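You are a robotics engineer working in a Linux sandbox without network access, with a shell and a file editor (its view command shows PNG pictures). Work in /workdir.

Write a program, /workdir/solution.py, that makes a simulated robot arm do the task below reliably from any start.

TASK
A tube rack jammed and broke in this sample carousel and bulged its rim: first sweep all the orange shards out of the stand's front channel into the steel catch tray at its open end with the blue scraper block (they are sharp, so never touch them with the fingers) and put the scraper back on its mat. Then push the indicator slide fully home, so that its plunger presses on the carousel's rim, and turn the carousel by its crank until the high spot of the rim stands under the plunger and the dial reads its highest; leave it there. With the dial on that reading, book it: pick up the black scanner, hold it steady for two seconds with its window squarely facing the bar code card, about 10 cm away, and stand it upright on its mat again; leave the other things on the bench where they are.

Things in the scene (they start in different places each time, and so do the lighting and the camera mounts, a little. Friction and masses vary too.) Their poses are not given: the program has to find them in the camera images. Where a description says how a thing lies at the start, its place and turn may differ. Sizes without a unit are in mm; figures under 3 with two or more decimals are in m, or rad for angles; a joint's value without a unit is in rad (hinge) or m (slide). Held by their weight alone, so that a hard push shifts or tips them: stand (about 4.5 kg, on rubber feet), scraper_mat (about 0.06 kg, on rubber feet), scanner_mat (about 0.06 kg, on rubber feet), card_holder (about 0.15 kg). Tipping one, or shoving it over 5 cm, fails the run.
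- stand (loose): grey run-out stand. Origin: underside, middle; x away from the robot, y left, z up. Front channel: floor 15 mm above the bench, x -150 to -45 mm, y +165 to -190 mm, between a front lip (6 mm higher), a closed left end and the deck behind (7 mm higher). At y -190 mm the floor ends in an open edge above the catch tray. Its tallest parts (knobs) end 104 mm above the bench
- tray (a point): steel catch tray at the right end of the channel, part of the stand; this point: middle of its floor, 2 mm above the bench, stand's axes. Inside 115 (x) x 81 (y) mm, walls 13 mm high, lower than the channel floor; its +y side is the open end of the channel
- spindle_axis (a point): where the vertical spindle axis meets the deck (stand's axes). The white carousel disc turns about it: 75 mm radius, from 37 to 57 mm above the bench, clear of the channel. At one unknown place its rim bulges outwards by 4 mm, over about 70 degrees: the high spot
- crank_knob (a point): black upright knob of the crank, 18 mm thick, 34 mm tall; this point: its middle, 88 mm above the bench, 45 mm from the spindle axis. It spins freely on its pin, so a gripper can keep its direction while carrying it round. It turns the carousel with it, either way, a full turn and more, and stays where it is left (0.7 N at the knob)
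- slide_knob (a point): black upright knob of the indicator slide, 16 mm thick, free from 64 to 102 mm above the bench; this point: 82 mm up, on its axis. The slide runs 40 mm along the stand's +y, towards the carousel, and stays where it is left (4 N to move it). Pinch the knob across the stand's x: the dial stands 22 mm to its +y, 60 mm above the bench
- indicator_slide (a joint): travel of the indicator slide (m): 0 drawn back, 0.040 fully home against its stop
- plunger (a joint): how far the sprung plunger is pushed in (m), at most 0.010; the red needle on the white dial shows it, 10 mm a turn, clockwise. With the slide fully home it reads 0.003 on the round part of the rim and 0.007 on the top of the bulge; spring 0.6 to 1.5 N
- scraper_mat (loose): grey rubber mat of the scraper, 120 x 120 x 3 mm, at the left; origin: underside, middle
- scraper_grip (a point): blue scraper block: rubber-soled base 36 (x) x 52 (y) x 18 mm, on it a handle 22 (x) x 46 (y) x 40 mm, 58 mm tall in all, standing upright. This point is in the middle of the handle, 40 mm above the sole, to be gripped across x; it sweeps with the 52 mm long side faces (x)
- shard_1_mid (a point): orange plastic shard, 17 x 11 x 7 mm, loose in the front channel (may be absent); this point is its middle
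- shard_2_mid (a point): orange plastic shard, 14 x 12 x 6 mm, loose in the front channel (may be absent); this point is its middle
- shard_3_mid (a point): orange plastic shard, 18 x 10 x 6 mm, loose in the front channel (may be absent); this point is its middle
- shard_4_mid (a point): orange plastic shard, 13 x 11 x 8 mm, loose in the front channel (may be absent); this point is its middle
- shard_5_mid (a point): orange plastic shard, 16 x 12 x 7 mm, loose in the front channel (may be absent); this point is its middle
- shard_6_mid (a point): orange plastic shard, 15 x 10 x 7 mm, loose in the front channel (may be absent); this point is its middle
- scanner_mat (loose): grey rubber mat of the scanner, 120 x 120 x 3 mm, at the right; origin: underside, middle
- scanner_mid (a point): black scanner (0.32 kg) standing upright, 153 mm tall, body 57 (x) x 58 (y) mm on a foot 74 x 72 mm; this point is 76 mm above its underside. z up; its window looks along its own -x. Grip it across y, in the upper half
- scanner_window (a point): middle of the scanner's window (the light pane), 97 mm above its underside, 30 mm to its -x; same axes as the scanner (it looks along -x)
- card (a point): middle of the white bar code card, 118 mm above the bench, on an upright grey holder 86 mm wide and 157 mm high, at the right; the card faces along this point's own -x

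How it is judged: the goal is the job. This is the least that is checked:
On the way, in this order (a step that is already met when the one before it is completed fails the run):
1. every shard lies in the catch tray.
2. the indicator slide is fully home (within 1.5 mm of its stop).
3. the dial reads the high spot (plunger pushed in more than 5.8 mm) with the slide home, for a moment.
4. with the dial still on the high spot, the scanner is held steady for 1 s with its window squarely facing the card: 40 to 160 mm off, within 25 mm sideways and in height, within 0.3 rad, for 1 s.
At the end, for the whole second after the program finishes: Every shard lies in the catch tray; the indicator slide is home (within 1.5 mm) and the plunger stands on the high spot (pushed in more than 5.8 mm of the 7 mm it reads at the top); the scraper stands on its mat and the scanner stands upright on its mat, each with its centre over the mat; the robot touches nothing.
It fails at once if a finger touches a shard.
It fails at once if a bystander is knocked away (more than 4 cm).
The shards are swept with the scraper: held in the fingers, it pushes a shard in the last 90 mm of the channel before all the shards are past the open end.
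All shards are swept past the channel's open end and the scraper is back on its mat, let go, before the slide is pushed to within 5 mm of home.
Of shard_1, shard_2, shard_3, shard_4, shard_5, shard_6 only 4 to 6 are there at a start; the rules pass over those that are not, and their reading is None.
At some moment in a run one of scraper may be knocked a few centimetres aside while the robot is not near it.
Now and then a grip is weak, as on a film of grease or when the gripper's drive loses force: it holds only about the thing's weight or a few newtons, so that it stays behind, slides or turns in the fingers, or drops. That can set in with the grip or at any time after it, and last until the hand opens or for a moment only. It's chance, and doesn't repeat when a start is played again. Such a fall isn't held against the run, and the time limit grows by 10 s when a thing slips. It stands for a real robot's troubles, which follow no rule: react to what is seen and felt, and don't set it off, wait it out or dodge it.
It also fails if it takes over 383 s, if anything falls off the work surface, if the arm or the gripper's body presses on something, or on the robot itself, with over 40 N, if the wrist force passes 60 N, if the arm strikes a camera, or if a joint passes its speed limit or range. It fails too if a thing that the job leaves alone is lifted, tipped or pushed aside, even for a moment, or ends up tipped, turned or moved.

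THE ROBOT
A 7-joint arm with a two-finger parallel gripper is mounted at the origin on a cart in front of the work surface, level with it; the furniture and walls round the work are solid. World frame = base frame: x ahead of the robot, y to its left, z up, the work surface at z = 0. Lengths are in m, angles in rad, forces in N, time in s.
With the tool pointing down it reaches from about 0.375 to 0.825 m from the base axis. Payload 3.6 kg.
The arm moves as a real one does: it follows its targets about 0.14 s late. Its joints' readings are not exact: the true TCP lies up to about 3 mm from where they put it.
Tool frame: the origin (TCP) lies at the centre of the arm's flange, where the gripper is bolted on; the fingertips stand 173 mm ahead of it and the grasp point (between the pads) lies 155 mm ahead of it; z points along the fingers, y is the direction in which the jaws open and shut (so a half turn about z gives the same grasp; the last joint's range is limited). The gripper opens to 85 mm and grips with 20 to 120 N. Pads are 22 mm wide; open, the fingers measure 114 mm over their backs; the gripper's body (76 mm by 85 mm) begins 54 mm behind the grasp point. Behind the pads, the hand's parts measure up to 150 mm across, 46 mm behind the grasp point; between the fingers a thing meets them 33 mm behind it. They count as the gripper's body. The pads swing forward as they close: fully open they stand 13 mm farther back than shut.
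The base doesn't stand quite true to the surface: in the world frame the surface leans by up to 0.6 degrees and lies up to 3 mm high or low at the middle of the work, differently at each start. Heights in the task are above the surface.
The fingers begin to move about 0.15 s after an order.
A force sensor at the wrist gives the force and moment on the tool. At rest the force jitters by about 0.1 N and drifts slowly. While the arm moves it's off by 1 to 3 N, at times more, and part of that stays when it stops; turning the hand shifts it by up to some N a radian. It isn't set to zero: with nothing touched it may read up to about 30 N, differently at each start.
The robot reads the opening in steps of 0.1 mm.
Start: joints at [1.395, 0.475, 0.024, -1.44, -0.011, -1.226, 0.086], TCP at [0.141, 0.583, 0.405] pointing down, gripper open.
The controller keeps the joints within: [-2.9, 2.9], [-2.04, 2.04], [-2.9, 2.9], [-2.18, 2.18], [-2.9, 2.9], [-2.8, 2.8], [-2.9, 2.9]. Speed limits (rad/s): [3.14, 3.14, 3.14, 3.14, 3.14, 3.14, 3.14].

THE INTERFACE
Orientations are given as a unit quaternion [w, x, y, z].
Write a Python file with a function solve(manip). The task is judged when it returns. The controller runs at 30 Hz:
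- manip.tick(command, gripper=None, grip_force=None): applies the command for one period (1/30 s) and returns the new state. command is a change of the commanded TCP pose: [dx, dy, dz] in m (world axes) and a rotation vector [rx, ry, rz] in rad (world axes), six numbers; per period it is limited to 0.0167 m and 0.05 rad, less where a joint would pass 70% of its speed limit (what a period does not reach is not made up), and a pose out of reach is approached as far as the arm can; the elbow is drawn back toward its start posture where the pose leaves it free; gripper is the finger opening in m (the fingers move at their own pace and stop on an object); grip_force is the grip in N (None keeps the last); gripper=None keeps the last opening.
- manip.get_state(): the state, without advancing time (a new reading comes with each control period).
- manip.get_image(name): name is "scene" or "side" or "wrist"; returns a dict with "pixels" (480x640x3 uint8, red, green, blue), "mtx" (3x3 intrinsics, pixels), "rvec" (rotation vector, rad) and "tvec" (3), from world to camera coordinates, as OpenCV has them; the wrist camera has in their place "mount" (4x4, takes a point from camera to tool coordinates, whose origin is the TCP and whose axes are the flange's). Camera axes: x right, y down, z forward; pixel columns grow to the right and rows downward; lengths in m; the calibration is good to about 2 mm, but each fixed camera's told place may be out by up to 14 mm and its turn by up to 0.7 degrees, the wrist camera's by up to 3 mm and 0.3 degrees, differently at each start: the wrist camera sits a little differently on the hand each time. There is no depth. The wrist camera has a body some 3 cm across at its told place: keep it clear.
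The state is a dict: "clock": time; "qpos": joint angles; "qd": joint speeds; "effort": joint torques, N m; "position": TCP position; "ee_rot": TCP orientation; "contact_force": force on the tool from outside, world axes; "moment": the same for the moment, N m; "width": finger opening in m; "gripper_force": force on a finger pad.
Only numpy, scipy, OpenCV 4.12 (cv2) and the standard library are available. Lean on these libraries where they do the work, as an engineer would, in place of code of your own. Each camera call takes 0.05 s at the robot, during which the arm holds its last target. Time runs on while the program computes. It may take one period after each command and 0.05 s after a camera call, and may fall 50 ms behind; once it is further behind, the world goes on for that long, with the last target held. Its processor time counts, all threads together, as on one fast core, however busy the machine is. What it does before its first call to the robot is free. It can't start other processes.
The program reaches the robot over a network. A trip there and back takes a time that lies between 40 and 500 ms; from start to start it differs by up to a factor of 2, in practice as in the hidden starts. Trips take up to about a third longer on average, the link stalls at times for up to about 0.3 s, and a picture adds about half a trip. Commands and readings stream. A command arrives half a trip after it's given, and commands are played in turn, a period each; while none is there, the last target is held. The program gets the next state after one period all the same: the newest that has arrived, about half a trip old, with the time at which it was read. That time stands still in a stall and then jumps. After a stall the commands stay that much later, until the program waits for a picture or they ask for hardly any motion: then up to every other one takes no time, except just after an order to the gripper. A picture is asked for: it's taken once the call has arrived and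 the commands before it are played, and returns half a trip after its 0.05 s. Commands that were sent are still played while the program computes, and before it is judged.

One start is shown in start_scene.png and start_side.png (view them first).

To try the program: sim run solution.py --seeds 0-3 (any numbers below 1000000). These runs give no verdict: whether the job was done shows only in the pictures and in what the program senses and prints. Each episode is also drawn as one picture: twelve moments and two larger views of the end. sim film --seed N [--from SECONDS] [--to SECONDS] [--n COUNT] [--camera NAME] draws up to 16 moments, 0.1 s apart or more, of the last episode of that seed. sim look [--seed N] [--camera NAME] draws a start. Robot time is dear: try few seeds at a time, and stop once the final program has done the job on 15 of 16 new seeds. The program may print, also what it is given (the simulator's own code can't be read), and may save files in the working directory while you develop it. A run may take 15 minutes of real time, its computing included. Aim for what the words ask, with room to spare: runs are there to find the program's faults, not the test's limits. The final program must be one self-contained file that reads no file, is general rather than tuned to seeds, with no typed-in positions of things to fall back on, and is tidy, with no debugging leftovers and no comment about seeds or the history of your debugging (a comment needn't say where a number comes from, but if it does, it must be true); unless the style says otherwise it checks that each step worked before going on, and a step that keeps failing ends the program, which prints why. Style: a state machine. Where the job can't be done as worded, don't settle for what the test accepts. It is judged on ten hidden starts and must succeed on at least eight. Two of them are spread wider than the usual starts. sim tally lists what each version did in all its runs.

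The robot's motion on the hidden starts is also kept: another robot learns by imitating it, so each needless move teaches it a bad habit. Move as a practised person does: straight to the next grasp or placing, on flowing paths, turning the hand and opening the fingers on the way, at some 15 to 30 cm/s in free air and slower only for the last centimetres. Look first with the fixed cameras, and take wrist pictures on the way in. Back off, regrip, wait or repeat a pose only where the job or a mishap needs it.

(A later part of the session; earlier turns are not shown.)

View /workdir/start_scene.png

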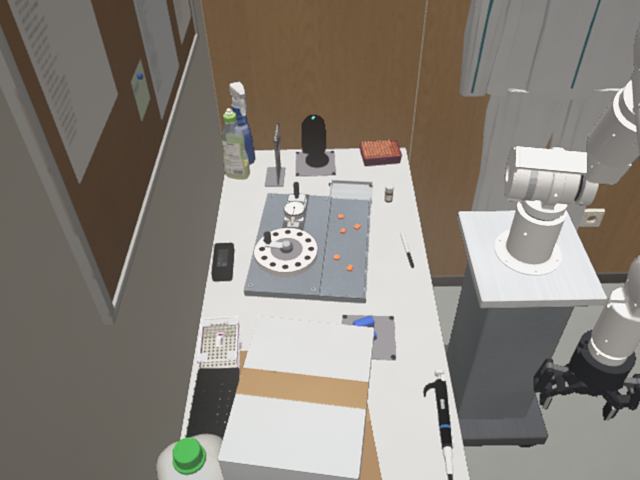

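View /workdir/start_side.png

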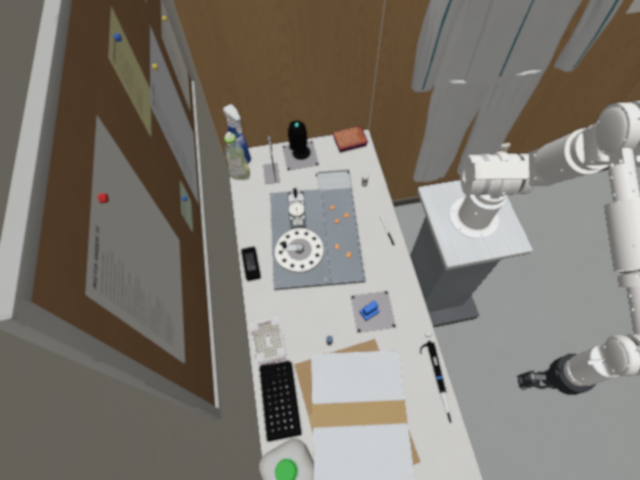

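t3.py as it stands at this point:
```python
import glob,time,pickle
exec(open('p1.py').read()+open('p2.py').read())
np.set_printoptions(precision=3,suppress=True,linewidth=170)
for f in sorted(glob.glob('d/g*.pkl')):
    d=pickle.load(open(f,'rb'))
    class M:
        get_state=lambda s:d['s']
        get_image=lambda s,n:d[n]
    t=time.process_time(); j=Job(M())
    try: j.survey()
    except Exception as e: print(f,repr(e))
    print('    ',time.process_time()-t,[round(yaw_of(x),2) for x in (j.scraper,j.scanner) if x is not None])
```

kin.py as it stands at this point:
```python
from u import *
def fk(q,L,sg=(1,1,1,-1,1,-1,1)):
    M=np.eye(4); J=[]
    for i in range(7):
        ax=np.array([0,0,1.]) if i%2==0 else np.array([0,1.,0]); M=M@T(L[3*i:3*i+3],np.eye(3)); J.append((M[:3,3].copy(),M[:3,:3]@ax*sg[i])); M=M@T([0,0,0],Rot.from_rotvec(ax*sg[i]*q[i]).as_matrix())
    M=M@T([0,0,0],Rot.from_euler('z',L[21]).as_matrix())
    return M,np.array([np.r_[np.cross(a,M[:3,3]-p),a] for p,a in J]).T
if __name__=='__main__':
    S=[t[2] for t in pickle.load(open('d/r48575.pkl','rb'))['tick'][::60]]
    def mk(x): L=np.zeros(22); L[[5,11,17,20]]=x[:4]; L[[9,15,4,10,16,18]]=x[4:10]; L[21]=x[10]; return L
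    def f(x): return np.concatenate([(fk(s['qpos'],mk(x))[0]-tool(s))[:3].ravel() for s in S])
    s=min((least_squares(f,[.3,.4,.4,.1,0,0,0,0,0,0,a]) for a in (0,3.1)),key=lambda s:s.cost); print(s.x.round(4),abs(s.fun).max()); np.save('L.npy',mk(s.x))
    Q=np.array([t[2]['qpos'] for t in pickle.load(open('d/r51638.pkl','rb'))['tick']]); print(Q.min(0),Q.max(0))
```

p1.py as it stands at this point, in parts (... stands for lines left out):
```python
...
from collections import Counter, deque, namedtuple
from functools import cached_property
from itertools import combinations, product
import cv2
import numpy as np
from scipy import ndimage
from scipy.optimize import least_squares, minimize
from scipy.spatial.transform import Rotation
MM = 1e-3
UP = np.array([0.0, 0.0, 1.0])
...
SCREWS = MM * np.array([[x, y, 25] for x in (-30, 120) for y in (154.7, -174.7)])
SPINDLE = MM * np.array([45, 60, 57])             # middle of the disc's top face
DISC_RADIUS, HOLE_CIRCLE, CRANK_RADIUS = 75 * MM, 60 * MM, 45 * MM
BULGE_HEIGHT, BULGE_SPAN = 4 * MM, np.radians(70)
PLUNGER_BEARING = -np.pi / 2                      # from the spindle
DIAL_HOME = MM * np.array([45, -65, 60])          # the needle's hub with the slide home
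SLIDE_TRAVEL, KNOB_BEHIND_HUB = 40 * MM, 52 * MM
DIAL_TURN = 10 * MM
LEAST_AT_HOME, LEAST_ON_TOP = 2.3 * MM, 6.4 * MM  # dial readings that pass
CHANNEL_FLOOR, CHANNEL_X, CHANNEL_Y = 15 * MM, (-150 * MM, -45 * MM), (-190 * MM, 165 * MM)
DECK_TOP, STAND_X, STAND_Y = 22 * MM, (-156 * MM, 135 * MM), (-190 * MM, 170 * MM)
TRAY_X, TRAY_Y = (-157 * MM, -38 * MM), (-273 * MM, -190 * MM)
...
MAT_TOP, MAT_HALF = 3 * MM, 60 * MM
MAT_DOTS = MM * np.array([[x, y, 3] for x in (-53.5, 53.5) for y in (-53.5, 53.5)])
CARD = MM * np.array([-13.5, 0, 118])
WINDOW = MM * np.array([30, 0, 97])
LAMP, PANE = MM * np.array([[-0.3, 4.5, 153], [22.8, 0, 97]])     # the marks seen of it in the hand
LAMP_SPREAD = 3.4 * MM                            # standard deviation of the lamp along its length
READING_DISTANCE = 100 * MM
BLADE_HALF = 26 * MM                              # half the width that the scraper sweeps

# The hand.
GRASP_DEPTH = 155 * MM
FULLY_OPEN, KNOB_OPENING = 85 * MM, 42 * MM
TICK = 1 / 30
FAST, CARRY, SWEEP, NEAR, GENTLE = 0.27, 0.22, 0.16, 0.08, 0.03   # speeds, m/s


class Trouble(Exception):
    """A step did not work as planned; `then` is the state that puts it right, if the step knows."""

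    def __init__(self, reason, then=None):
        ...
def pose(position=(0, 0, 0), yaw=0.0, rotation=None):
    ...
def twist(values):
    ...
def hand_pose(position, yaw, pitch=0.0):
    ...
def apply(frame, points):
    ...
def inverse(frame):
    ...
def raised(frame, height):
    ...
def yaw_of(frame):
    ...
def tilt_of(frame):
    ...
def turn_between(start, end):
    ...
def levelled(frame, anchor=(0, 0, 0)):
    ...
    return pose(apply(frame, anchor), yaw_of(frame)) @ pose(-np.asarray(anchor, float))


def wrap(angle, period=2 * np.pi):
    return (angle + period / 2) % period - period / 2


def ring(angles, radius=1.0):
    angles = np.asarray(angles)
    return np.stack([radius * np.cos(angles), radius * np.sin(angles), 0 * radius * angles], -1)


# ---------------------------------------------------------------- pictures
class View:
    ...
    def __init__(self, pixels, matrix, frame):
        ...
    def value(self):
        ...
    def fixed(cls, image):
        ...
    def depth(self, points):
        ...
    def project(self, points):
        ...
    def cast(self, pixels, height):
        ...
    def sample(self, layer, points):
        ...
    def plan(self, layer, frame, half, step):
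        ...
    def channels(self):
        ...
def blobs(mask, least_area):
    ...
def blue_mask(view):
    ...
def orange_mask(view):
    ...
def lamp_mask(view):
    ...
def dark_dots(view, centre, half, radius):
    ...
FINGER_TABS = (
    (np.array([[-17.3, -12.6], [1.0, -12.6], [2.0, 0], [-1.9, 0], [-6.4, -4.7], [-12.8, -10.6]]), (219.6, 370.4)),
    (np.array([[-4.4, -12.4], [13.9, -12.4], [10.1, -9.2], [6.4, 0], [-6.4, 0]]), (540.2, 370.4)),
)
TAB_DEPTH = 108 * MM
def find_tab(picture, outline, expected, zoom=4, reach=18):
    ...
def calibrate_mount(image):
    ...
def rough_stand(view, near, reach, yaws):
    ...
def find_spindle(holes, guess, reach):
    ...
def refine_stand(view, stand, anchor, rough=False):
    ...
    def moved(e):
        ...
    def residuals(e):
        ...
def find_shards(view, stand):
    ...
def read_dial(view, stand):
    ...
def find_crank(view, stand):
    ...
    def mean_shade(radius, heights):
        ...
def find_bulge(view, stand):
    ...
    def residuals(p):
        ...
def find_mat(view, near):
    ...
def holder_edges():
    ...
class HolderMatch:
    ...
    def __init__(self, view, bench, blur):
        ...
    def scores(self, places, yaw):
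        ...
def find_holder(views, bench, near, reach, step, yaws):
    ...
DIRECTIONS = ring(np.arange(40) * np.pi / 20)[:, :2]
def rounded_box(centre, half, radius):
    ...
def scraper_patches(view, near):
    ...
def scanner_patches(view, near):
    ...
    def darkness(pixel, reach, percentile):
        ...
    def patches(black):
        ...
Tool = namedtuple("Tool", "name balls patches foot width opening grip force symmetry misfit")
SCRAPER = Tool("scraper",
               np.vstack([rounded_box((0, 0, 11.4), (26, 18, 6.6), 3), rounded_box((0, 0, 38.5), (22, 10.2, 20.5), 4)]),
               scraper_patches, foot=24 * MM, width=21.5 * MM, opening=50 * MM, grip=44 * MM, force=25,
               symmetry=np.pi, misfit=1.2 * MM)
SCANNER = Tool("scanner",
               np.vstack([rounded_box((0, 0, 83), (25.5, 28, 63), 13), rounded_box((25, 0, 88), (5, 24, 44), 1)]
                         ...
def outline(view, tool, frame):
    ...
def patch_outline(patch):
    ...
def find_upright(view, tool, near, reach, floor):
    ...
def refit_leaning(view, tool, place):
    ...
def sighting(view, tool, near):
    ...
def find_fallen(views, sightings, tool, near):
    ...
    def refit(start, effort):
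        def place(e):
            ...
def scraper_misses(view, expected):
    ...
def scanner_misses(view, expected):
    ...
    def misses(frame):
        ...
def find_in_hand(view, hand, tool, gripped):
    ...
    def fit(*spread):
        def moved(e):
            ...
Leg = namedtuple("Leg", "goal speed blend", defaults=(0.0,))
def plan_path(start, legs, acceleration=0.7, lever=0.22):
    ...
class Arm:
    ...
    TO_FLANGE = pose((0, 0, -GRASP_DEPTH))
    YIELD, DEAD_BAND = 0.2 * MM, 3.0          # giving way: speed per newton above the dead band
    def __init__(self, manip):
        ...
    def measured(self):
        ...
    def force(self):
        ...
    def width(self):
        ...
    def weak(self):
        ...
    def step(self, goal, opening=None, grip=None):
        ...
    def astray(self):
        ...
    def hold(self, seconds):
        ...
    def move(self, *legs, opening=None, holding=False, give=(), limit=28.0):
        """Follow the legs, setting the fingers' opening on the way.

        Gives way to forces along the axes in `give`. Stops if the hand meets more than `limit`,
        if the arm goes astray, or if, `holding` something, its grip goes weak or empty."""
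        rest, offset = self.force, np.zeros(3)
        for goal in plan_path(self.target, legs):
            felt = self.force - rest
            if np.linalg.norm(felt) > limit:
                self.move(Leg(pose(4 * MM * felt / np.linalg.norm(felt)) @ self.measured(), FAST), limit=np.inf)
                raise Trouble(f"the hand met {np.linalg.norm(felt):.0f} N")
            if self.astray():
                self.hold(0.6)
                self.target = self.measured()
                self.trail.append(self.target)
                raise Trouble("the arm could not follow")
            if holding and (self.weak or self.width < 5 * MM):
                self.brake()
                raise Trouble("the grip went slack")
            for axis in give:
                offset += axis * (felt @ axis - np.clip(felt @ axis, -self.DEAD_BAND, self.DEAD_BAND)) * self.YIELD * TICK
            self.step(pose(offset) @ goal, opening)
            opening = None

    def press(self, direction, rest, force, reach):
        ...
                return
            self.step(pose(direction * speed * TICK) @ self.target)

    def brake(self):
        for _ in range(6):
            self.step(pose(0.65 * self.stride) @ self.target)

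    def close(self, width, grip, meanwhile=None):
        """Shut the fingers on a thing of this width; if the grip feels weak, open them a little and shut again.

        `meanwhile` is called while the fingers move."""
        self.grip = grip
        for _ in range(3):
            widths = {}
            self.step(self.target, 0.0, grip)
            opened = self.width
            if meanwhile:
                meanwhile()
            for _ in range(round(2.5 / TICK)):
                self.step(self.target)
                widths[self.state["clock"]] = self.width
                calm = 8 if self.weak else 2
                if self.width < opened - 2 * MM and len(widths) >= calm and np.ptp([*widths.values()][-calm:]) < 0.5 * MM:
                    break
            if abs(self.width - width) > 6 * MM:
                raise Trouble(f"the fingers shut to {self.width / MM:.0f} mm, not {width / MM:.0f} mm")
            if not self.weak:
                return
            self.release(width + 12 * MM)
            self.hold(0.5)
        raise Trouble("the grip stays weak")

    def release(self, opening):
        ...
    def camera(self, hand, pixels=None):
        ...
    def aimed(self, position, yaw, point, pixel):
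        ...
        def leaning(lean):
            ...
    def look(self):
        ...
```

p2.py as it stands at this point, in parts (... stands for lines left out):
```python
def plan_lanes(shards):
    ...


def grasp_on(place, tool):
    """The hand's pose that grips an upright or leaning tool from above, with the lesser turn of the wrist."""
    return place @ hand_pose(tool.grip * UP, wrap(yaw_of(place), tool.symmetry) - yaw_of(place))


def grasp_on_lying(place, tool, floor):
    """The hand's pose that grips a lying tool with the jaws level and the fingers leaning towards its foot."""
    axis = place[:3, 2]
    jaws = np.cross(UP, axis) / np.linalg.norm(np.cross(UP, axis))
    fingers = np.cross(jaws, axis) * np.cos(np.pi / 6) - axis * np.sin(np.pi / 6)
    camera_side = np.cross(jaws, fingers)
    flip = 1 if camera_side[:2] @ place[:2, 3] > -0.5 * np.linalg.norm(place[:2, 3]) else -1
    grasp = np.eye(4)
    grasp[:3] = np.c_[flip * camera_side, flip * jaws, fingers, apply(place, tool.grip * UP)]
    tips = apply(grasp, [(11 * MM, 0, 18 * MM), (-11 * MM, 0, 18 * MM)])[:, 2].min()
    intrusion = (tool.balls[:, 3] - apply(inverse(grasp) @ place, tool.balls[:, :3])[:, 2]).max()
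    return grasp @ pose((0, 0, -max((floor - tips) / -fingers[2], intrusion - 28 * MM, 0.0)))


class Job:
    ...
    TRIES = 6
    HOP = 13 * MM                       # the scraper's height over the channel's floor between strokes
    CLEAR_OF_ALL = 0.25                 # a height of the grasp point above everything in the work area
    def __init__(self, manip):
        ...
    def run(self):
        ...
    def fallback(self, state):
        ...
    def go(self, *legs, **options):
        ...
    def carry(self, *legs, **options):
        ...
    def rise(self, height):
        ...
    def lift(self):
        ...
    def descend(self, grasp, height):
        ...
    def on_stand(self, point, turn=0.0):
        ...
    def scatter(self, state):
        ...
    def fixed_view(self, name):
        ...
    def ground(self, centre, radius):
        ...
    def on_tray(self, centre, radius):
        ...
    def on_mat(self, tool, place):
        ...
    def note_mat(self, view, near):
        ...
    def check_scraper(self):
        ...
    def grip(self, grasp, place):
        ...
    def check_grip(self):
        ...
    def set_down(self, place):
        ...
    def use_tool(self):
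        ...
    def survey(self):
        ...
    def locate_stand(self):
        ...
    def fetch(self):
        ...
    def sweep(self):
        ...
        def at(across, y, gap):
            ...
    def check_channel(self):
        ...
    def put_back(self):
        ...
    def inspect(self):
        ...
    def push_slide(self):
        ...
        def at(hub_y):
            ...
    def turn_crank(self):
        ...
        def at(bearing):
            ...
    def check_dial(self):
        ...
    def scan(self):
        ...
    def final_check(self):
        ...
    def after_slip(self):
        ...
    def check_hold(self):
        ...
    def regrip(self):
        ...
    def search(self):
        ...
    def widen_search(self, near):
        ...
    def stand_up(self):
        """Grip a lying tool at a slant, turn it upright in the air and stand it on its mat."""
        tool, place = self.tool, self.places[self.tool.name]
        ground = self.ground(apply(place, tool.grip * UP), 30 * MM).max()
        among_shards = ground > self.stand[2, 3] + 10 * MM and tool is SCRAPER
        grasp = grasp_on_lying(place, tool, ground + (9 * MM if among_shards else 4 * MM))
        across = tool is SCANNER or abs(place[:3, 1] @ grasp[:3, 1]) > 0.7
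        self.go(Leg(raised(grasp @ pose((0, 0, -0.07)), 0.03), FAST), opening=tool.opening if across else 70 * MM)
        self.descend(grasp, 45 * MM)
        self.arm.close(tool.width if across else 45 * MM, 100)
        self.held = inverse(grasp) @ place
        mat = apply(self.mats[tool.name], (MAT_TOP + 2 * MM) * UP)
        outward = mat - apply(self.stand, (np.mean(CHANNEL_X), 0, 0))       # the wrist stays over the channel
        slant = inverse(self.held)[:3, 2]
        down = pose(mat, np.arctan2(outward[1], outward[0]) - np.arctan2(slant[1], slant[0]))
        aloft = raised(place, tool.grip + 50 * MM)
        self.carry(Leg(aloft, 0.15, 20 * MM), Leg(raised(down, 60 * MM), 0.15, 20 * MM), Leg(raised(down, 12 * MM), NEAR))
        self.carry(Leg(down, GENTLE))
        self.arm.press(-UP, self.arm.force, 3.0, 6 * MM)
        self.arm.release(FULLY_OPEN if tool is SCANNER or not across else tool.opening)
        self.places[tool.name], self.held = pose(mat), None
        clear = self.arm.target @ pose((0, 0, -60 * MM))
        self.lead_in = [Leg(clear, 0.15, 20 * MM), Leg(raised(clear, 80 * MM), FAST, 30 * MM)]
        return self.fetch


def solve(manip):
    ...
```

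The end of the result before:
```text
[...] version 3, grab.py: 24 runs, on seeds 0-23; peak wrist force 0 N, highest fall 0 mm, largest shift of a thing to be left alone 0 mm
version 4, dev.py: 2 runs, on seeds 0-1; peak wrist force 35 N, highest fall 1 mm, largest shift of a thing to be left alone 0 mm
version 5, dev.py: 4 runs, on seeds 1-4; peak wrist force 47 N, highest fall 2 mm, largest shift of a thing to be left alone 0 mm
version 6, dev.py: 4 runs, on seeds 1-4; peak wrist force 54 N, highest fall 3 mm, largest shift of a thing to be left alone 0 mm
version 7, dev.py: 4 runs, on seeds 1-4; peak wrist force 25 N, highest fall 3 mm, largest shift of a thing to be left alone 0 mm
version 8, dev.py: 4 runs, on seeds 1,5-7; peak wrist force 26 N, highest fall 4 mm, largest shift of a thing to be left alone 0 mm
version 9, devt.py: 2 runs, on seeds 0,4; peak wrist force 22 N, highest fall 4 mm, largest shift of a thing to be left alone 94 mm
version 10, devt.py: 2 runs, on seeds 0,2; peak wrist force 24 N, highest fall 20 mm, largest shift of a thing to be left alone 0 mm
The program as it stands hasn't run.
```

```bash
cd /workdir && sed -n 336,542p p1.py
```

```bash
cd /workdir && python3 -c "
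import numpy as np
print(np.load('L.npy').round(4))"; sim --help; sim run --help
```

View /workdir/start_side.png

```text


def read_dial(view, stand):
    """The hub's position in the stand's frame and the dial's reading."""
    red, green, _ = view.channels()
    redness = np.clip((red - green) / (red + 20) - 0.25, 0, None)
    bearings = np.radians(np.arange(360.0))
    middle = apply(stand, DIAL_HOME - (0, SLIDE_TRAVEL / 2, 0))
    best = (0.05, None, None)
    for dot in dark_dots(view, middle, SLIDE_TRAVEL / 2 + 8 * MM, 3.2 * MM):
        hub = apply(inverse(stand), dot)
        rays = apply(stand, hub + ring(bearings[:, None], np.arange(9, 18) * MM))
        profile = ndimage.gaussian_filter1d(view.sample(redness, rays).mean(1), 2, mode="wrap")
        if abs(hub[0] - DIAL_HOME[0]) < 6 * MM and profile.max() > best[0]:
            best = (profile.max(), hub, bearings[profile.argmax()])
    _, hub, bearing = best
    if hub is None:
        raise Trouble("the dial's needle is not in the wrist picture")
    return hub, (wrap(np.pi / 2 - bearing - 0.9 * np.pi) + 0.9 * np.pi) / (2 * np.pi) * DIAL_TURN


def find_crank(view, stand):
    """The crank's bearing from the spindle: where its knob's outline is dark inside, light outside."""
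    bearings = np.radians(np.arange(0, 360, 0.5))
    axis = SPINDLE * (1, 1, 0) + ring(bearings, CRANK_RADIUS)
    around = np.arange(12) * np.pi / 6
    shade = np.log(view.value + np.float32(15))

    def mean_shade(radius, heights):
        offsets = np.vstack([ring(around, radius * MM) + h * MM * UP for h in heights])
        return view.sample(shade, apply(stand, axis[:, None] + offsets)).mean(1)

    score = mean_shade(11, (74, 88, 101)) - 2 * mean_shade(7.5, (74, 88, 101))
    score[mean_shade(30, (57,)) < np.median(shade) - 1] = -np.inf
    return bearings[ndimage.gaussian_filter1d(score, 2, mode="wrap").argmax()]


def find_bulge(view, stand):
    """The high spot's bearing from the spindle, from the outline of the disc's top face."""
    bearings = np.radians(np.arange(0, 360, 2.0))
    radii = np.arange(70, 84, 0.25) * MM
    rays = view.sample(view.value.astype(np.float32), apply(stand, SPINDLE + ring(bearings[:, None], radii)))
    fall = -ndimage.gaussian_filter1d(rays, 2, axis=1, order=1)
    white = rays[:, :6].min(1)
    clear = white > 0.7 * np.percentile(white, 75)
    bearings, rim = bearings[clear], radii[fall.argmax(1)][clear] - DISC_RADIUS

    def residuals(p):
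        bump = np.clip(1 - (2 * wrap(bearings - p[0]) / BULGE_SPAN) ** 2, 0, None)
        model = p[1] * bump + p[2] + p[3] * np.cos(bearings) + p[4] * np.sin(bearings)
        return model - rim / MM

    starts = [np.array([b, BULGE_HEIGHT / MM, np.median(rim) / MM, 0, 0]) for b in np.radians(np.arange(0, 360, 6))]
    start = min(starts, key=lambda p: np.minimum(np.abs(residuals(p)), 2).sum())
    fit = least_squares(residuals, start, loss="cauchy", f_scale=0.4)
    if not 0.6 < fit.x[1] * MM / BULGE_HEIGHT < 1.5:
        raise Trouble("the rim shows no bulge")
    return fit.x[0]


# ---------------------------------------------------------------- the mats and the card

def find_mat(view, near):
    """The pose of the mat by a point, from at least three of its corner dots (None if they're hidden)."""
    dots = dark_dots(view, np.r_[near[:2], MAT_TOP], 0.15, 5.6 * MM)
    side = np.ptp(MAT_DOTS[:, 0])
    best = (2, None, None)
    for a, b in combinations(dots, 2):
        if abs(np.linalg.norm(b - a) - side * np.sqrt(2)) < 8 * MM:
            guess = pose((a + b) / 2 - MAT_TOP * UP, wrap(np.arctan2(*(b - a)[1::-1]) - np.pi / 4, np.pi / 2))
            gaps = np.linalg.norm(apply(guess, MAT_DOTS)[:, None] - dots, axis=2)
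            hit = gaps.min(1) < 5 * MM
            if hit.sum() > best[0]:
                best = (hit.sum(), guess, (MAT_DOTS[hit], view.project(dots[gaps.argmin(1)[hit]])))
    _, guess, pairs = best
    if guess is None:
        return None
    fit = least_squares(lambda e: (view.project(apply(guess @ pose(e[:3], e[3]), pairs[0])) - pairs[1]).ravel(),
                        np.zeros(4))
    return guess @ pose(fit.x[:3], fit.x[3])


def holder_edges():
    """Points along the card holder's edges (base plate, upright plate, top) and their directions."""
    base = [(-27, 44, 3), (27, 44, 3), (27, -44, 3), (-27, -44, 3)]
    plate = [(-12, 43, 4), (-12, 43, 156), (-12, -43, 156), (-12, -43, 4)]
    lines = [(loop[i - 1], loop[i]) for loop in (base, plate) for i in range(4)]
    starts, ends = MM * np.array(lines, float).transpose(1, 0, 2)
    shares = np.linspace(0.1, 0.9, 5)[:, None, None]
    return (starts + shares * (ends - starts)).reshape(-1, 3), np.tile(ends - starts, (len(shares), 1))


class HolderMatch:
    """Scores poses of the card holder by the contrast across its edges in one picture."""

    def __init__(self, view, bench, blur):
        self.view, self.bench = view, bench
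        shade = cv2.GaussianBlur(np.log(view.value + np.float32(20)), (0, 0), blur)
        self.slope = blur * np.dstack([cv2.Sobel(shade, cv2.CV_32F, *axes, scale=1 / 8) for axes in ((1, 0), (0, 1))])
        self.points, self.along = holder_edges()

    def scores(self, places, yaw):
        turn = pose(self.bench * UP, yaw)
        points = (apply(turn, self.points) + np.insert(places, 2, 0, axis=1)[:, None]).astype(np.float32)
        pixels = self.view.project(points)
        along = self.view.project(points + 0.01 * self.along @ turn[:3, :3].T) - pixels
        along /= np.hypot(along[..., 0], along[..., 1])[..., None] + 1e-9
        slope = cv2.remap(self.slope, pixels.astype(np.float32), None, cv2.INTER_LINEAR)
        across = np.abs(slope[..., 0] * along[..., 1] - slope[..., 1] * along[..., 0])
        lengthwise = np.abs(slope[..., 0] * along[..., 0] + slope[..., 1] * along[..., 1])
        return np.tanh(np.clip(across - lengthwise, 0, None) / 0.04).mean(1)


def find_holder(views, bench, near, reach, step, yaws):
    """The card holder's best pose round a point, by a grid search and a polish, and its score."""
    offsets = np.arange(-reach, reach + step / 2, step)
    places = near[:2] + np.array(list(product(offsets, offsets)))
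    coarse = [HolderMatch(v, bench, max(1.0, 0.4 * step * v.matrix[0, 0] / v.depth(near))) for v in views]
    fine = [HolderMatch(v, bench, 1.0) for v in views]
    grid = np.array([sum(match.scores(places, yaw) for match in coarse) for yaw in yaws])
    fits = []
    for index in np.argsort(grid.max(1))[-3:]:
        start = np.r_[places[grid[index].argmax()], yaws[index]]
        fits.append(minimize(lambda p: -np.mean([match.scores(p[None, :2], p[2]) for match in fine]), start,
                             method="Nelder-Mead",
                             options=dict(initial_simplex=start + np.vstack([np.zeros(3), np.diag([step / 2, step / 2, 0.05])]),
                                          maxfev=45)))
    best = min(fits, key=lambda fit: fit.fun)
    return pose((*best.x[:2], bench), best.x[2]), -best.fun


# ---------------------------------------------------------------- the scraper and the scanner

DIRECTIONS = ring(np.arange(40) * np.pi / 20)[:, :2]


def rounded_box(centre, half, radius):
    """A box with rounded edges, as the balls (x, y, z, radius) at its corners; given in mm."""
    corners = np.array(list(product((-1, 1), repeat=3))) * (np.array(half) - radius) + centre
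    return MM * np.insert(corners, 3, radius, axis=1)


def scraper_patches(view, near):
    """The blue patches of a picture; being the only such thing there, the scraper needs no hint."""
    return blobs(cv2.morphologyEx(blue_mask(view).astype(np.uint8), cv2.MORPH_OPEN, np.ones((2, 2))), 40)


def scanner_patches(view, near):
    """The dark patches that carry a cyan lamp or, if no lamp shows, those as dark as the darkest thing near a point."""
    lamps = lamp_mask(view)
    red, _, blue = view.channels()

    def darkness(pixel, reach, percentile):
        u, v = np.clip(pixel, 0, np.array(lamps.shape[::-1]) - 1).astype(int)
        return np.percentile(view.value[max(v - reach, 0):v + reach, max(u - reach, 0):u + reach], percentile)

    def patches(black):
        mask = ((view.value < 1.35 * black + 12) & (red - blue < 0.25 * red + 5)).astype(np.uint8)
        mask |= cv2.dilate(lamps.astype(np.uint8), np.ones((7, 7)))
        return blobs(cv2.morphologyEx(mask, cv2.MORPH_OPEN, cv2.getStructuringElement(cv2.MORPH_ELLIPSE, (7, 7))), 150)

    found = []
    for lamp in blobs(lamps, 4):
        black = darkness(lamp.mean(0), int(1.2 * np.ptp(lamp, axis=0).max()) + 3, 35)
        if black < 90:
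            found += [p for p in patches(black) if np.abs(p - lamp.mean(0)).sum(1).min() < 2]
    return found or patches(darkness(view.project(near), int(0.1 * view.matrix[0, 0] / view.depth(near)), 8))


# A tool's origin is under its middle, and its x runs along the pads when it is held.
# foot: the radius it stands on; grip: the grasp point's height over its underside;
# misfit: how far its outline in a wrist picture may stray from that of its balls.
Tool = namedtuple("Tool", "name balls patches foot width opening grip force symmetry misfit")
SCRAPER = Tool("scraper",
               np.vstack([rounded_box((0, 0, 11.4), (26, 18, 6.6), 3), rounded_box((0, 0, 38.5), (22, 10.2, 20.5), 4)]),
               scraper_patches, foot=24 * MM, width=21.5 * MM, opening=50 * MM, grip=44 * MM, force=25,
               symmetry=np.pi, misfit=1.2 * MM)
SCANNER = Tool("scanner",
               np.vstack([rounded_box((0, 0, 83), (25.5, 28, 63), 13), rounded_box((25, 0, 88), (5, 24, 44), 1)]
                         + [MM * np.insert(ring(np.arange(24) * np.pi / 12, 35.5) + (-9, 0, z), 3, 0, axis=1)
                            for z in (0, 19)]),
               scanner_patches, foot=40 * MM, width=54 * MM, opening=FULLY_OPEN, grip=127 * MM, force=60,
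               symmetry=2 * np.pi, misfit=2.2 * MM)


def outline(view, tool, frame):
    """How far a tool's picture would reach in each of the DIRECTIONS, in pixels."""
    centres = apply(frame, tool.balls[:, :3])
    radii = tool.balls[:, 3] * view.matrix[0, 0] / view.depth(centres)
    return (view.project(centres) @ DIRECTIONS.T + radii[:, None]).max(0)


def patch_outline(patch):
    return (cv2.convexHull(patch.astype(np.int32))[:, 0] @ DIRECTIONS.T).max(0) + 0.4


def find_upright(view, tool, near, reach, floor):
    """The pose of a tool standing at height `floor` within reach of a point, and its outline's misfit in m."""
    fits = [(None, np.inf)]
    for patch in tool.patches(view, near):
        spot = view.cast(patch.mean(0), floor + tool.balls[:, 2].max() / 2)
        if np.hypot(*(spot - near)[:2]) > reach:
            continue
        seen = patch_outline(patch)
        for yaw in np.arange(0, tool.symmetry, np.pi / 2):
            fit = least_squares(lambda p: outline(view, tool, pose((p[0], p[1], floor), p[2])) - seen,
                                np.r_[spot[:2], yaw], loss="soft_l1", x_scale=[MM, MM, 0.03], max_nfev=15)
```

```text
[ 0.      0.      0.      0.      0.0709  0.2478  0.      0.      0.
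  0.     -0.0607  0.4887  0.      0.      0.      0.     -0.0558  0.396
 -0.      0.      0.1431  3.1412]
usage: sim [-h] {run,look,film,tally} ...

positional arguments:
  {run,look,film,tally}

options:
  -h, --help            show this help message and exit
usage: sim run [-h] [--seeds SEEDS] [--film] program

positional arguments:
  program

options:
  -h, --help     show this help message and exit
  --seeds SEEDS
  --film
```

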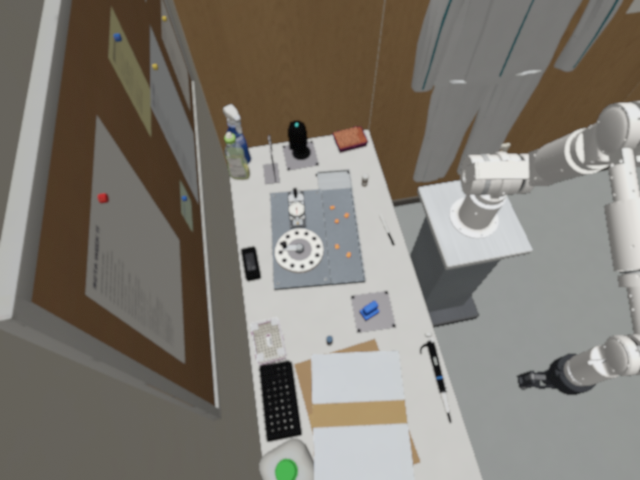

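```bash
cd /workdir && cat > t3.py <<'E'
import glob,time,pickle
exec(open('p1.py').read()+open('p2.py').read())
np.set_printoptions(precision=3,suppress=True,linewidth=170)
R=[]
for f in sorted(glob.glob('d/g*.pkl')):
    d=pickle.load(open(f,'rb'))
    class M:
        get_state=lambda s:d['s']
        get_image=lambda s,n:d[n]
    t=time.process_time(); j=Job(M())
    try: j.survey()
    except Exception as e: print(f,repr(e)); continue
    r=np.r_[j.stand[:2,3],yaw_of(j.stand),j.places['scraper'][:2,3],wrap(yaw_of(j.places['scraper']),np.pi),j.places['scanner'][:2,3],j.holder[:2,3],yaw_of(j.holder)]; R.append(r)
    print(f,r,round(time.process_time()-t,2))
R=np.array(R); print(R.min(0));print(R.max(0)); np.save('starts.npy',R)
E
python3 t3.py
cat > ik.py <<'E'
from kin import *
L=np.load('L.npy'); Q0=np.array([1.395, 0.475, 0.024, -1.44, -0.011, -1.226, 0.086]); LIM=np.array([2.9,2.04,2.9,2.18,2.9,2.8,2.9])
def step(q,G,n=3):
    for _ in range(n):
        M,J=fk(q,L); e=np.r_[G[:3,3]-M[:3,3],Rot.from_matrix(G[:3,:3]@M[:3,:3].T).as_rotvec()]
        Ji=J.T@np.linalg.inv(J@J.T+1e-4*np.eye(6)); q=q+Ji@e+(np.eye(7)-Ji@J)@(Q0-q)*K
    return q
K=0.004
if __name__=='__main__':
    T_=pickle.load(open('d/r51638.pkl','rb'))['tick']
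    np.set_printoptions(precision=2,suppress=True,linewidth=170)
    for K in (0,.001,.004,.02):
        q=Q0; E=[]
        for t in T_: q=step(q,tool(t[2])); E.append(q-t[2]['qpos'])
        print(K,np.abs(E).max(0))
    for t in T_[::50]: print(round(t[2]['clock'],1),t[2]['qpos'],t[2]['position'],round(np.hypot(*t[2]['position'][:2]),3))
E
python3 ik.py
```

```text
d/g48575.pkl [ 0.554  0.049 -0.131  0.336  0.359  0.282  0.544 -0.36   0.643 -0.215 -0.304] 0.69
d/g49740.pkl [ 0.565  0.028  0.044  0.333  0.314  0.148  0.5   -0.351  0.645 -0.264 -0.139] 0.75
d/g49793.pkl [ 0.557 -0.003  0.044  0.398  0.266  0.423  0.568 -0.38   0.699 -0.268 -0.029] 0.76
d/g49843.pkl [ 0.567 -0.005  0.087  0.357  0.326 -0.449  0.524 -0.395  0.679 -0.308 -0.146] 0.74
d/g50038.pkl [ 0.559  0.038 -0.044  0.371  0.319  0.422  0.603 -0.379  0.729 -0.254 -0.171] 0.64
d/g50079.pkl [ 0.554  0.026 -0.087  0.347  0.296 -0.142  0.548 -0.332  0.712 -0.254 -0.342] 0.46
d/g50624.pkl [ 0.574  0.031 -0.087  0.349  0.29  -0.019  0.495 -0.345  0.707 -0.253 -0.076] 0.58
d/g50702.pkl [ 0.561 -0.021 -0.131  0.436  0.249  0.124  0.586 -0.344  0.736 -0.272 -0.23 ] 0.68
d/g50710.pkl [ 0.554  0.    -0.131  0.411  0.284  0.506  0.61  -0.324  0.733 -0.191 -0.238] 0.48
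d/g50847.pkl [ 0.528  0.055 -0.131  0.329  0.312  0.236  0.527 -0.342  0.726 -0.211 -0.099] 0.46
d/g51245.pkl [ 0.549  0.023 -0.131  0.341  0.355 -0.686  0.523 -0.371  0.664 -0.285 -0.298] 0.58
d/g51286.pkl [ 0.556  0.032  0.     0.431  0.272 -0.231  0.532 -0.34   0.66  -0.234 -0.154] 0.7
d/g51335.pkl [ 0.555 -0.011  0.044  0.408  0.277  0.448  0.529 -0.371  0.712 -0.283 -0.327] 0.69
d/g51638.pkl [ 0.538  0.065  0.044  0.331  0.32  -0.004  0.553 -0.363  0.692 -0.248 -0.331] 0.48
d/g51909.pkl [ 0.556  0.042 -0.131  0.357  0.293 -0.417  0.56  -0.34   0.704 -0.241 -0.39 ] 0.48
d/g52116.pkl [ 0.557 -0.008 -0.131  0.346  0.291 -0.315  0.537 -0.366  0.688 -0.265 -0.091] 0.45
d/g52372.pkl [ 0.535  0.01  -0.087  0.369  0.309 -0.216  0.565 -0.352  0.684 -0.226 -0.03 ] 0.55
d/g53397.pkl [ 0.561 -0.013  0.     0.382  0.251 -0.415  0.575 -0.408  0.688 -0.346 -0.32 ] 0.52
d/g54144.pkl [ 0.558 -0.007  0.087  0.395  0.318 -0.219  0.599 -0.37   0.722 -0.311 -0.386] 0.44
d/g54179.pkl [ 0.569 -0.002  0.044  0.385  0.264 -0.526  0.548 -0.407  0.677 -0.285 -0.198] 0.47
d/g54228.pkl [ 0.545  0.003 -0.044  0.366  0.284 -0.053  0.514 -0.38   0.686 -0.304 -0.352] 0.44
d/g54471.pkl [ 0.573  0.046 -0.087  0.396  0.323 -0.358  0.593 -0.329  0.698 -0.291 -0.062] 0.45
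d/g54522.pkl [ 0.562  0.038 -0.087  0.33   0.343  0.244  0.494 -0.373  0.7   -0.246 -0.044] 0.44
d/g54743.pkl [ 0.563  0.017  0.087  0.343  0.311  0.356  0.529 -0.36   0.681 -0.283 -0.091] 0.46
[ 0.528 -0.021 -0.131  0.329  0.249 -0.686  0.494 -0.408  0.643 -0.346 -0.39 ]
[ 0.574  0.065  0.087  0.436  0.359  0.506  0.61  -0.324  0.736 -0.191 -0.029]
0 [0.21 0.05 0.28 0.06 0.18 0.02 0.16]
0.001 [0.38 0.11 0.42 0.09 0.3  0.05 0.23]
0.004 [0.41 0.1  0.4  0.08 0.27 0.05 0.23]
0.02 [0.46 0.1  0.46 0.09 0.33 0.06 0.31]
1.4 [ 1.39  0.48  0.03 -1.44 -0.01 -1.22  0.08] [0.14 0.58 0.4 ] 0.6
3.0 [ 1.57  0.34 -0.32 -1.75 -0.29 -1.14  0.88] [0.21 0.44 0.41] 0.485
5.2 [ 1.34  0.34 -0.34 -1.9  -0.17 -0.96  1.07] [0.29 0.35 0.35] 0.45
7.3 [ 0.99  0.55 -0.16 -2.01  0.14 -0.6   0.69] [0.33 0.32 0.2 ] 0.457
8.9 [ 0.86  0.47 -0.17 -2.    0.12 -0.68  0.56] [0.37 0.26 0.24] 0.452
11.0 [ 0.86  0.03 -0.18 -1.94  0.19 -1.07  0.6 ] [0.31 0.22 0.43] 0.379
13.2 [ 1.02  0.28 -0.05 -1.74 -0.06 -1.23  0.97] [0.31 0.36 0.41] 0.475
14.8 [ 0.92  0.51 -0.07 -2.04  0.06 -0.6   0.77] [0.33 0.32 0.2 ] 0.456
16.5 [ 0.82  0.44 -0.09 -2.02  0.06 -0.68  0.63] [0.36 0.27 0.24] 0.452
18.5 [ 0.47  0.52 -0.08 -1.98  0.07 -0.67  0.27] [0.45 0.15 0.22] 0.472
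20.6 [ 0.49  0.5  -0.09 -1.98  0.07 -0.66  0.27] [0.45 0.15 0.22] 0.469
22.3 [ 0.13  0.5  -0.09 -2.    0.08 -0.64 -0.09] [ 0.46 -0.02  0.22] 0.463
23.9 [ 0.01  0.49 -0.09 -1.99  0.07 -0.67 -0.2 ] [ 0.46 -0.07  0.23] 0.465
26.0 [ 0.57  0.48 -0.09 -2.01  0.07 -0.65  0.36] [0.42 0.18 0.23] 0.457
27.7 [ 0.2   0.46 -0.11 -2.09  0.09 -0.59 -0.05] [0.43 0.   0.22] 0.428
29.3 [-0.06  0.48 -0.1  -2.01  0.08 -0.65 -0.29] [ 0.44 -0.11  0.23] 0.457
31.8 [ 0.48  0.42 -0.13 -2.13  0.1  -0.6   0.2 ] [0.4  0.11 0.23] 0.409
33.8 [ 0.94  0.53 -0.1  -1.98  0.08 -0.63  0.71] [0.34 0.33 0.21] 0.475
35.5 [ 0.84  0.37 -0.12 -1.94  0.07 -0.84  0.57] [0.37 0.28 0.3 ] 0.46
37.9 [ 0.19  0.34 -0.14 -1.63  0.08 -1.19 -0.21] [ 0.51 -0.    0.41] 0.514
39.6 [ 0.58 -0.01  0.02 -1.98  0.15 -1.1   0.48] [0.32 0.19 0.43] 0.37
42.1 [ 1.    0.23  0.17 -1.73 -0.09 -1.35  1.2 ] [0.25 0.4  0.43] 0.473
43.8 [ 0.94  0.31  0.02 -2.04 -0.01 -0.79  0.89] [0.29 0.33 0.29] 0.435
45.5 [ 0.99  0.48 -0.04 -2.1   0.04 -0.58  0.85] [0.29 0.33 0.21] 0.434
47.5 [ 0.91  0.53 -0.06 -1.99  0.05 -0.62  0.75] [0.34 0.33 0.21] 0.475
49.2 [ 0.57  0.26 -0.17 -1.87  0.01 -0.99  0.23] [0.43 0.14 0.37] 0.453
51.6 [ 0.14  0.35 -0.08 -1.7   0.01 -1.04 -0.65] [ 0.52 -0.01  0.38] 0.52
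53.3 [-0.13  0.63  0.09 -1.64 -0.07 -0.87 -1.66] [ 0.6  -0.08  0.24] 0.601
55.0 [-0.03  0.63  0.04 -1.65 -0.04 -0.86 -1.62] [ 0.59 -0.04  0.24] 0.594
56.6 [-0.01  0.58  0.03 -1.62 -0.02 -0.94 -1.63] [ 0.59 -0.04  0.28] 0.593
58.7 [ 0.22  0.61  0.04 -1.51 -0.03 -1.01 -1.39] [0.61 0.11 0.29] 0.624
60.4 [ 0.27  0.69  0.03 -1.51 -0.03 -0.94 -1.34] [0.62 0.14 0.25] 0.636
62.0 [ 0.37  0.59 -0.   -1.69  0.   -0.87 -1.29] [0.55 0.17 0.25] 0.574
63.7 [ 0.21  0.35 -0.26 -1.68  0.17 -0.96 -0.66] [ 0.52 -0.03  0.4 ] 0.521
65.7 [-0.11  0.38 -0.26 -1.56  0.17 -1.06 -0.42] [ 0.51 -0.2   0.43] 0.549
67.8 [-0.42  0.66 -0.16 -1.31  0.11 -1.18 -0.24] [ 0.55 -0.36  0.34] 0.653
69.5 [-0.46  0.69 -0.07 -1.37  0.05 -1.09 -0.13] [ 0.55 -0.36  0.3 ] 0.655
71.6 [-0.23  0.55 -0.04 -1.6   0.03 -0.99  0.06] [ 0.55 -0.19  0.3 ] 0.586
73.6 [-0.37  0.6  -0.01 -1.51  0.01 -1.04 -0.04] [ 0.55 -0.27  0.31] 0.617
75.7 [-0.51  0.7   0.02 -1.39 -0.02 -1.05 -0.14] [ 0.56 -0.36  0.28] 0.661
```

```bash
cd /workdir && cat > t11.py <<'E'
from ik import *
import ik
exec(open('p1.py').read())
np.set_printoptions(precision=3,suppress=True,linewidth=170)
for z in (0.045,0.06,0.09,0.13,0.27):
  row=[]
  for r in (0.36,0.37,0.38,0.39,0.40,0.41,0.42):
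    q=np.array([0.1,.45,-.1,-2.05,.08,-.6,0.])
    q=step(q,hand_pose((r,0,z),0)@Arm.TO_FLANGE,30); row.append(q[3])
  print(z,np.array(row))
E
python3 t11.py
```

```text
0.045 [-2.267 -2.243 -2.218 -2.194 -2.169 -2.144 -2.119]
0.06 [-2.256 -2.232 -2.207 -2.183 -2.159 -2.134 -2.109]
0.09 [-2.23  -2.207 -2.183 -2.159 -2.135 -2.11  -2.086]
0.13 [-2.189 -2.166 -2.143 -2.119 -2.095 -2.071 -2.047]
0.27 [-1.983 -1.962 -1.94  -1.918 -1.896 -1.874 -1.851]
```

```bash
cd /workdir && python3 - <<'E'
s=open('p1.py').read()
s=s.replace('''def ring(angles''','''def wrist_turn(hand):
    """How far the hand is turned about the vertical from facing away from the robot's base."""
    _, _, z, w = Rotation.from_matrix(hand[:3, :3] * (1, -1, -1)).as_quat()
    return wrap(2 * np.arctan2(z, w) - np.arctan2(hand[1, 3], hand[0, 3]))


def ring(angles''')
s=s.replace('''TICK = 1 / 30
''','''WRIST_RANGE = 2.5                                 # the most that the hand is turned either way
TICK = 1 / 30
''')
s=s.replace('''        rest, offset = self.force, np.zeros(3)
''','''        if any(abs(wrist_turn(leg.goal)) > WRIST_RANGE for leg in legs):
            raise Trouble("the wrist cannot turn that far")
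        rest, offset = self.force, np.zeros(3)
''')
s=s.replace('''def close(self, width, grip, meanwhile=None):''','''def close(self, width, grip, tolerance=6 * MM, meanwhile=None):''').replace("abs(self.width - width) > 6 * MM","abs(self.width - width) > tolerance")
open('p1.py','w').write(s)
s=open('p2.py').read()
a=s.index('def grasp_on_lying'); b=s.index('    tips = apply')
s=s[:a]+'''def grasp_on_lying(place, tool, floor, lean=0.68):
    """The hand's pose that grips a lying tool with the jaws level and the fingers leaning towards its foot."""
    axis = place[:3, 2]
    jaws = np.cross(UP, axis) / np.linalg.norm(np.cross(UP, axis))
    fingers = np.cross(jaws, axis) * np.cos(lean) - axis * np.sin(lean)
    grasp = np.eye(4)
    grasp[:3] = np.c_[np.cross(jaws, fingers), jaws, fingers, apply(place, tool.grip * UP)]
    grasp = min(grasp, grasp @ pose(yaw=np.pi), key=lambda hand: abs(wrist_turn(hand)))
'''+s[b:]
a=s.index('        self.arm.close(tool.width if across'); b=s.index('        aloft =')
s=s[:a]+'''        self.arm.close(tool.width if across else 45 * MM, 100, tolerance=12 * MM)
        self.held = inverse(grasp) @ place
        mat = apply(self.mats[tool.name], (MAT_TOP + 2 * MM) * UP)
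        righting = Rotation.align_vectors(UP, place[:3, 2])[0]
        heading = yaw_of(pose(rotation=righting) @ place)
        channel = apply(self.stand, (np.mean(CHANNEL_X), 0, 0))

        def awkwardness(upright):
            """Least with the wrist towards the channel, where there is room, and the tool easy to grip again."""
            hand = upright @ inverse(self.held)
            turns = np.abs([wrist_turn(hand), wrist_turn(grasp_on(upright, tool))])
            return (hand[:3, 2] @ (channel - mat)) + np.clip(turns - 0.8 * WRIST_RANGE, 0, None).sum()

        down = min((pose(mat, heading + swing) for swing in np.linspace(-1.2, 1.2, 13)), key=awkwardness)
'''+s[b:]
open('p2.py','w').write(s)
E
cat > t12.py <<'E'
from ik import *
import ik
ik.K=0.001
exec(open('p1.py').read()+open('p2.py').read())
np.set_printoptions(precision=2,suppress=True,linewidth=170)
mount=np.array(pickle.load(open('d/r51638.pkl','rb'))['img'][0][1]['mount']); print(mount[:3,3])
class A:
    def __init__(s): s.q=Q0.copy(); s.target=hand_pose((0.141,.583,.25),0); s.target=fk(Q0,L)[0]@inverse(Arm.TO_FLANGE); s.force=np.zeros(3); s.reset()
    def reset(s): s.Q=[]; s.W=[]; s.C=[]
    def move(s,*legs,**k):
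        if any(abs(wrist_turn(l.goal))>WRIST_RANGE for l in legs): print('   refuse')
        for g in plan_path(s.target,legs)[::2]:
            s.q=step(s.q,g@Arm.TO_FLANGE,1); s.Q.append(s.q); s.W.append(apply(g,(0,0,-.298))); s.C.append(apply(g@Arm.TO_FLANGE,mount[:3,3])[2])
        s.target=legs[-1].goal
    def close(s,*a,**k): pass
    release=press=close
for tool,m in ((SCANNER,(0.55,-.36,0)),(SCRAPER,(.37,.3,0))):
 for h in np.arange(8)*np.pi/4+.1:
  for spin in ((0,np.pi/2,np.pi) if tool is SCANNER else (0,)):
    j=Job.__new__(Job); j.arm=A(); j.lead_in=[]; j.stand=pose((.555,.02,0)); j.mats={tool.name:pose(m)}; j.tool=tool
    j.go(Leg(hand_pose((.5,0,.29),0),FAST)); j.go(Leg(hand_pose(np.r_[m[:2],.29],0),FAST)); j.arm.reset()
    j.places={tool.name:pose(np.r_[m[:2],.03 if tool is SCANNER else .02],rotation=Rotation.from_euler('ZYZ',(h,np.pi/2,spin)))@pose((0,0,-.04))}
    j.stand_up(); j.go(Leg(hand_pose(np.r_[m[:2],.23],0),FAST))
    Q=np.array(j.arm.Q); W=np.array(j.arm.W)
    print(tool.name,round(h,1),round(spin,1),'margin',(LIM-np.abs(Q).max(0)),'speed %.1f'%(np.abs(np.diff(Q,axis=0)).max()*15),'wrist x<%.2f y>%.2f'%(W[:,0].max(),W[:,1].min()),'cam z %.3f'%min(j.arm.C))
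E
python3 t12.py
```

```text
[ 0.07 -0.02  0.03]
scanner 0.1 0 margin [2.07 0.25 0.97 0.35 0.92 0.16 1.73] speed 18.9 wrist x<0.87 y>-0.36 cam z 0.080
scanner 0.1 1.6 margin [ 1.51  0.25  1.   -0.19  1.16  0.16  0.87] speed 18.5 wrist x<0.87 y>-0.36 cam z 0.081
scanner 0.1 3.1 margin [2.07 0.25 0.98 0.88 1.07 0.16 0.63] speed 18.9 wrist x<0.87 y>-0.54 cam z 0.080
scanner 0.9 0 margin [1.84 0.89 2.45 0.1  0.8  1.35 0.4 ] speed 3.4 wrist x<0.75 y>-0.36 cam z 0.080
scanner 0.9 1.6 margin [1.85 0.89 2.44 0.1  0.8  1.35 0.4 ] speed 3.4 wrist x<0.75 y>-0.36 cam z 0.081
scanner 0.9 3.1 margin [1.88 0.89 2.46 0.71 1.96 1.35 0.81] speed 1.6 wrist x<0.75 y>-0.54 cam z 0.080
scanner 1.7 0 margin [2.22 0.77 1.69 0.48 1.58 1.03 1.88] speed 1.1 wrist x<0.55 y>-0.55 cam z 0.153
scanner 1.7 1.6 margin [ 1.74  0.24  1.46  0.48  0.81 -0.26  0.83] speed 41.8 wrist x<0.82 y>-0.43 cam z 0.153
scanner 1.7 3.1 margin [2.22 0.77 1.69 0.48 1.58 1.03 1.88] speed 1.1 wrist x<0.55 y>-0.55 cam z 0.153
scanner 2.5 0 margin [ 2.41  0.8   2.08 -0.07  2.08  0.86  1.92] speed 1.4 wrist x<0.79 y>-0.36 cam z 0.153
scanner 2.5 1.6 margin [ 2.41  0.8   2.08 -0.07  2.08  0.86  1.92] speed 1.4 wrist x<0.79 y>-0.36 cam z 0.153
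scanner 2.5 3.1 margin [ 2.41  0.8   2.08 -0.07  2.08  0.86  1.92] speed 1.4 wrist x<0.79 y>-0.36 cam z 0.153
scanner 3.2 0 margin [1.96 1.03 2.22 0.27 1.58 1.37 0.72] speed 1.9 wrist x<0.64 y>-0.39 cam z 0.153
scanner 3.2 1.6 margin [1.96 1.03 2.22 0.27 1.58 1.37 0.72] speed 1.9 wrist x<0.64 y>-0.39 cam z 0.153
scanner 3.2 3.1 margin [1.96 1.03 2.22 0.27 1.58 1.37 0.72] speed 1.9 wrist x<0.64 y>-0.39 cam z 0.153
scanner 4.0 0 margin [2.13 0.91 1.69 0.37 1.84 1.13 1.92] speed 1.2 wrist x<0.55 y>-0.61 cam z 0.080
scanner 4.0 1.6 margin [2.12 0.91 1.69 0.36 1.84 1.13 1.92] speed 1.2 wrist x<0.55 y>-0.61 cam z 0.081
scanner 4.0 3.1 margin [2.13 0.69 1.66 0.68 1.84 1.13 1.46] speed 1.4 wrist x<0.63 y>-0.61 cam z 0.080
scanner 4.8 0 margin [1.97 0.39 1.39 0.45 1.48 0.4  1.82] speed 5.9 wrist x<0.61 y>-0.68 cam z 0.080
scanner 4.8 1.6 margin [1.99 0.41 1.52 0.43 1.53 0.41 1.84] speed 6.0 wrist x<0.61 y>-0.68 cam z 0.081
scanner 4.8 3.1 margin [1.97 0.39 1.26 0.77 1.48 0.4  1.79] speed 5.9 wrist x<0.63 y>-0.68 cam z 0.080
scanner 5.6 0 margin [-16.26  -7.05 -19.07 -30.53 -50.09  -4.8  -19.86] speed 433.9 wrist x<0.80 y>-0.56 cam z 0.080
scanner 5.6 1.6 margin [ 1.05 -0.2  -0.05 -0.53 -5.81 -3.45 -7.22] speed 83.1 wrist x<0.80 y>-0.56 cam z 0.081
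scanner 5.6 3.1 margin [ -6.09  -7.06 -18.28 -30.66 -21.61  -4.8  -17.16] speed 428.2 wrist x<0.80 y>-0.56 cam z 0.080
scraper 0.1 0 margin [ 1.76  1.1   2.44 -0.18  1.06  1.14 -0.03] speed 4.6 wrist x<0.61 y>0.02 cam z 0.078
scraper 0.9 0 margin [1.76 1.09 2.44 0.09 1.93 1.12 0.43] speed 2.6 wrist x<0.52 y>0.03 cam z 0.078
scraper 1.7 0 margin [1.76 1.18 2.44 0.08 1.93 1.38 0.45] speed 2.6 wrist x<0.45 y>0.03 cam z 0.078
scraper 2.5 0 margin [1.1  1.01 2.08 0.2  1.72 1.56 0.98] speed 1.4 wrist x<0.47 y>0.03 cam z 0.077
scraper 3.2 0 margin [ 0.92  0.98  1.93 -0.2   1.98  1.55  1.44] speed 1.6 wrist x<0.50 y>0.04 cam z 0.077
scraper 4.0 0 margin [ 1.67  1.11  1.18 -0.5   1.85  1.03  1.71] speed 16.7 wrist x<0.64 y>0.11 cam z 0.077
scraper 4.8 0 margin [1.61 0.94 2.19 0.08 1.7  0.78 0.45] speed 2.4 wrist x<0.63 y>0.06 cam z 0.077
scraper 5.6 0 margin [ 0.92  1.2   1.54 -0.45  1.74  1.39  2.26] speed 3.0 wrist x<0.56 y>0.15 cam z 0.078
```

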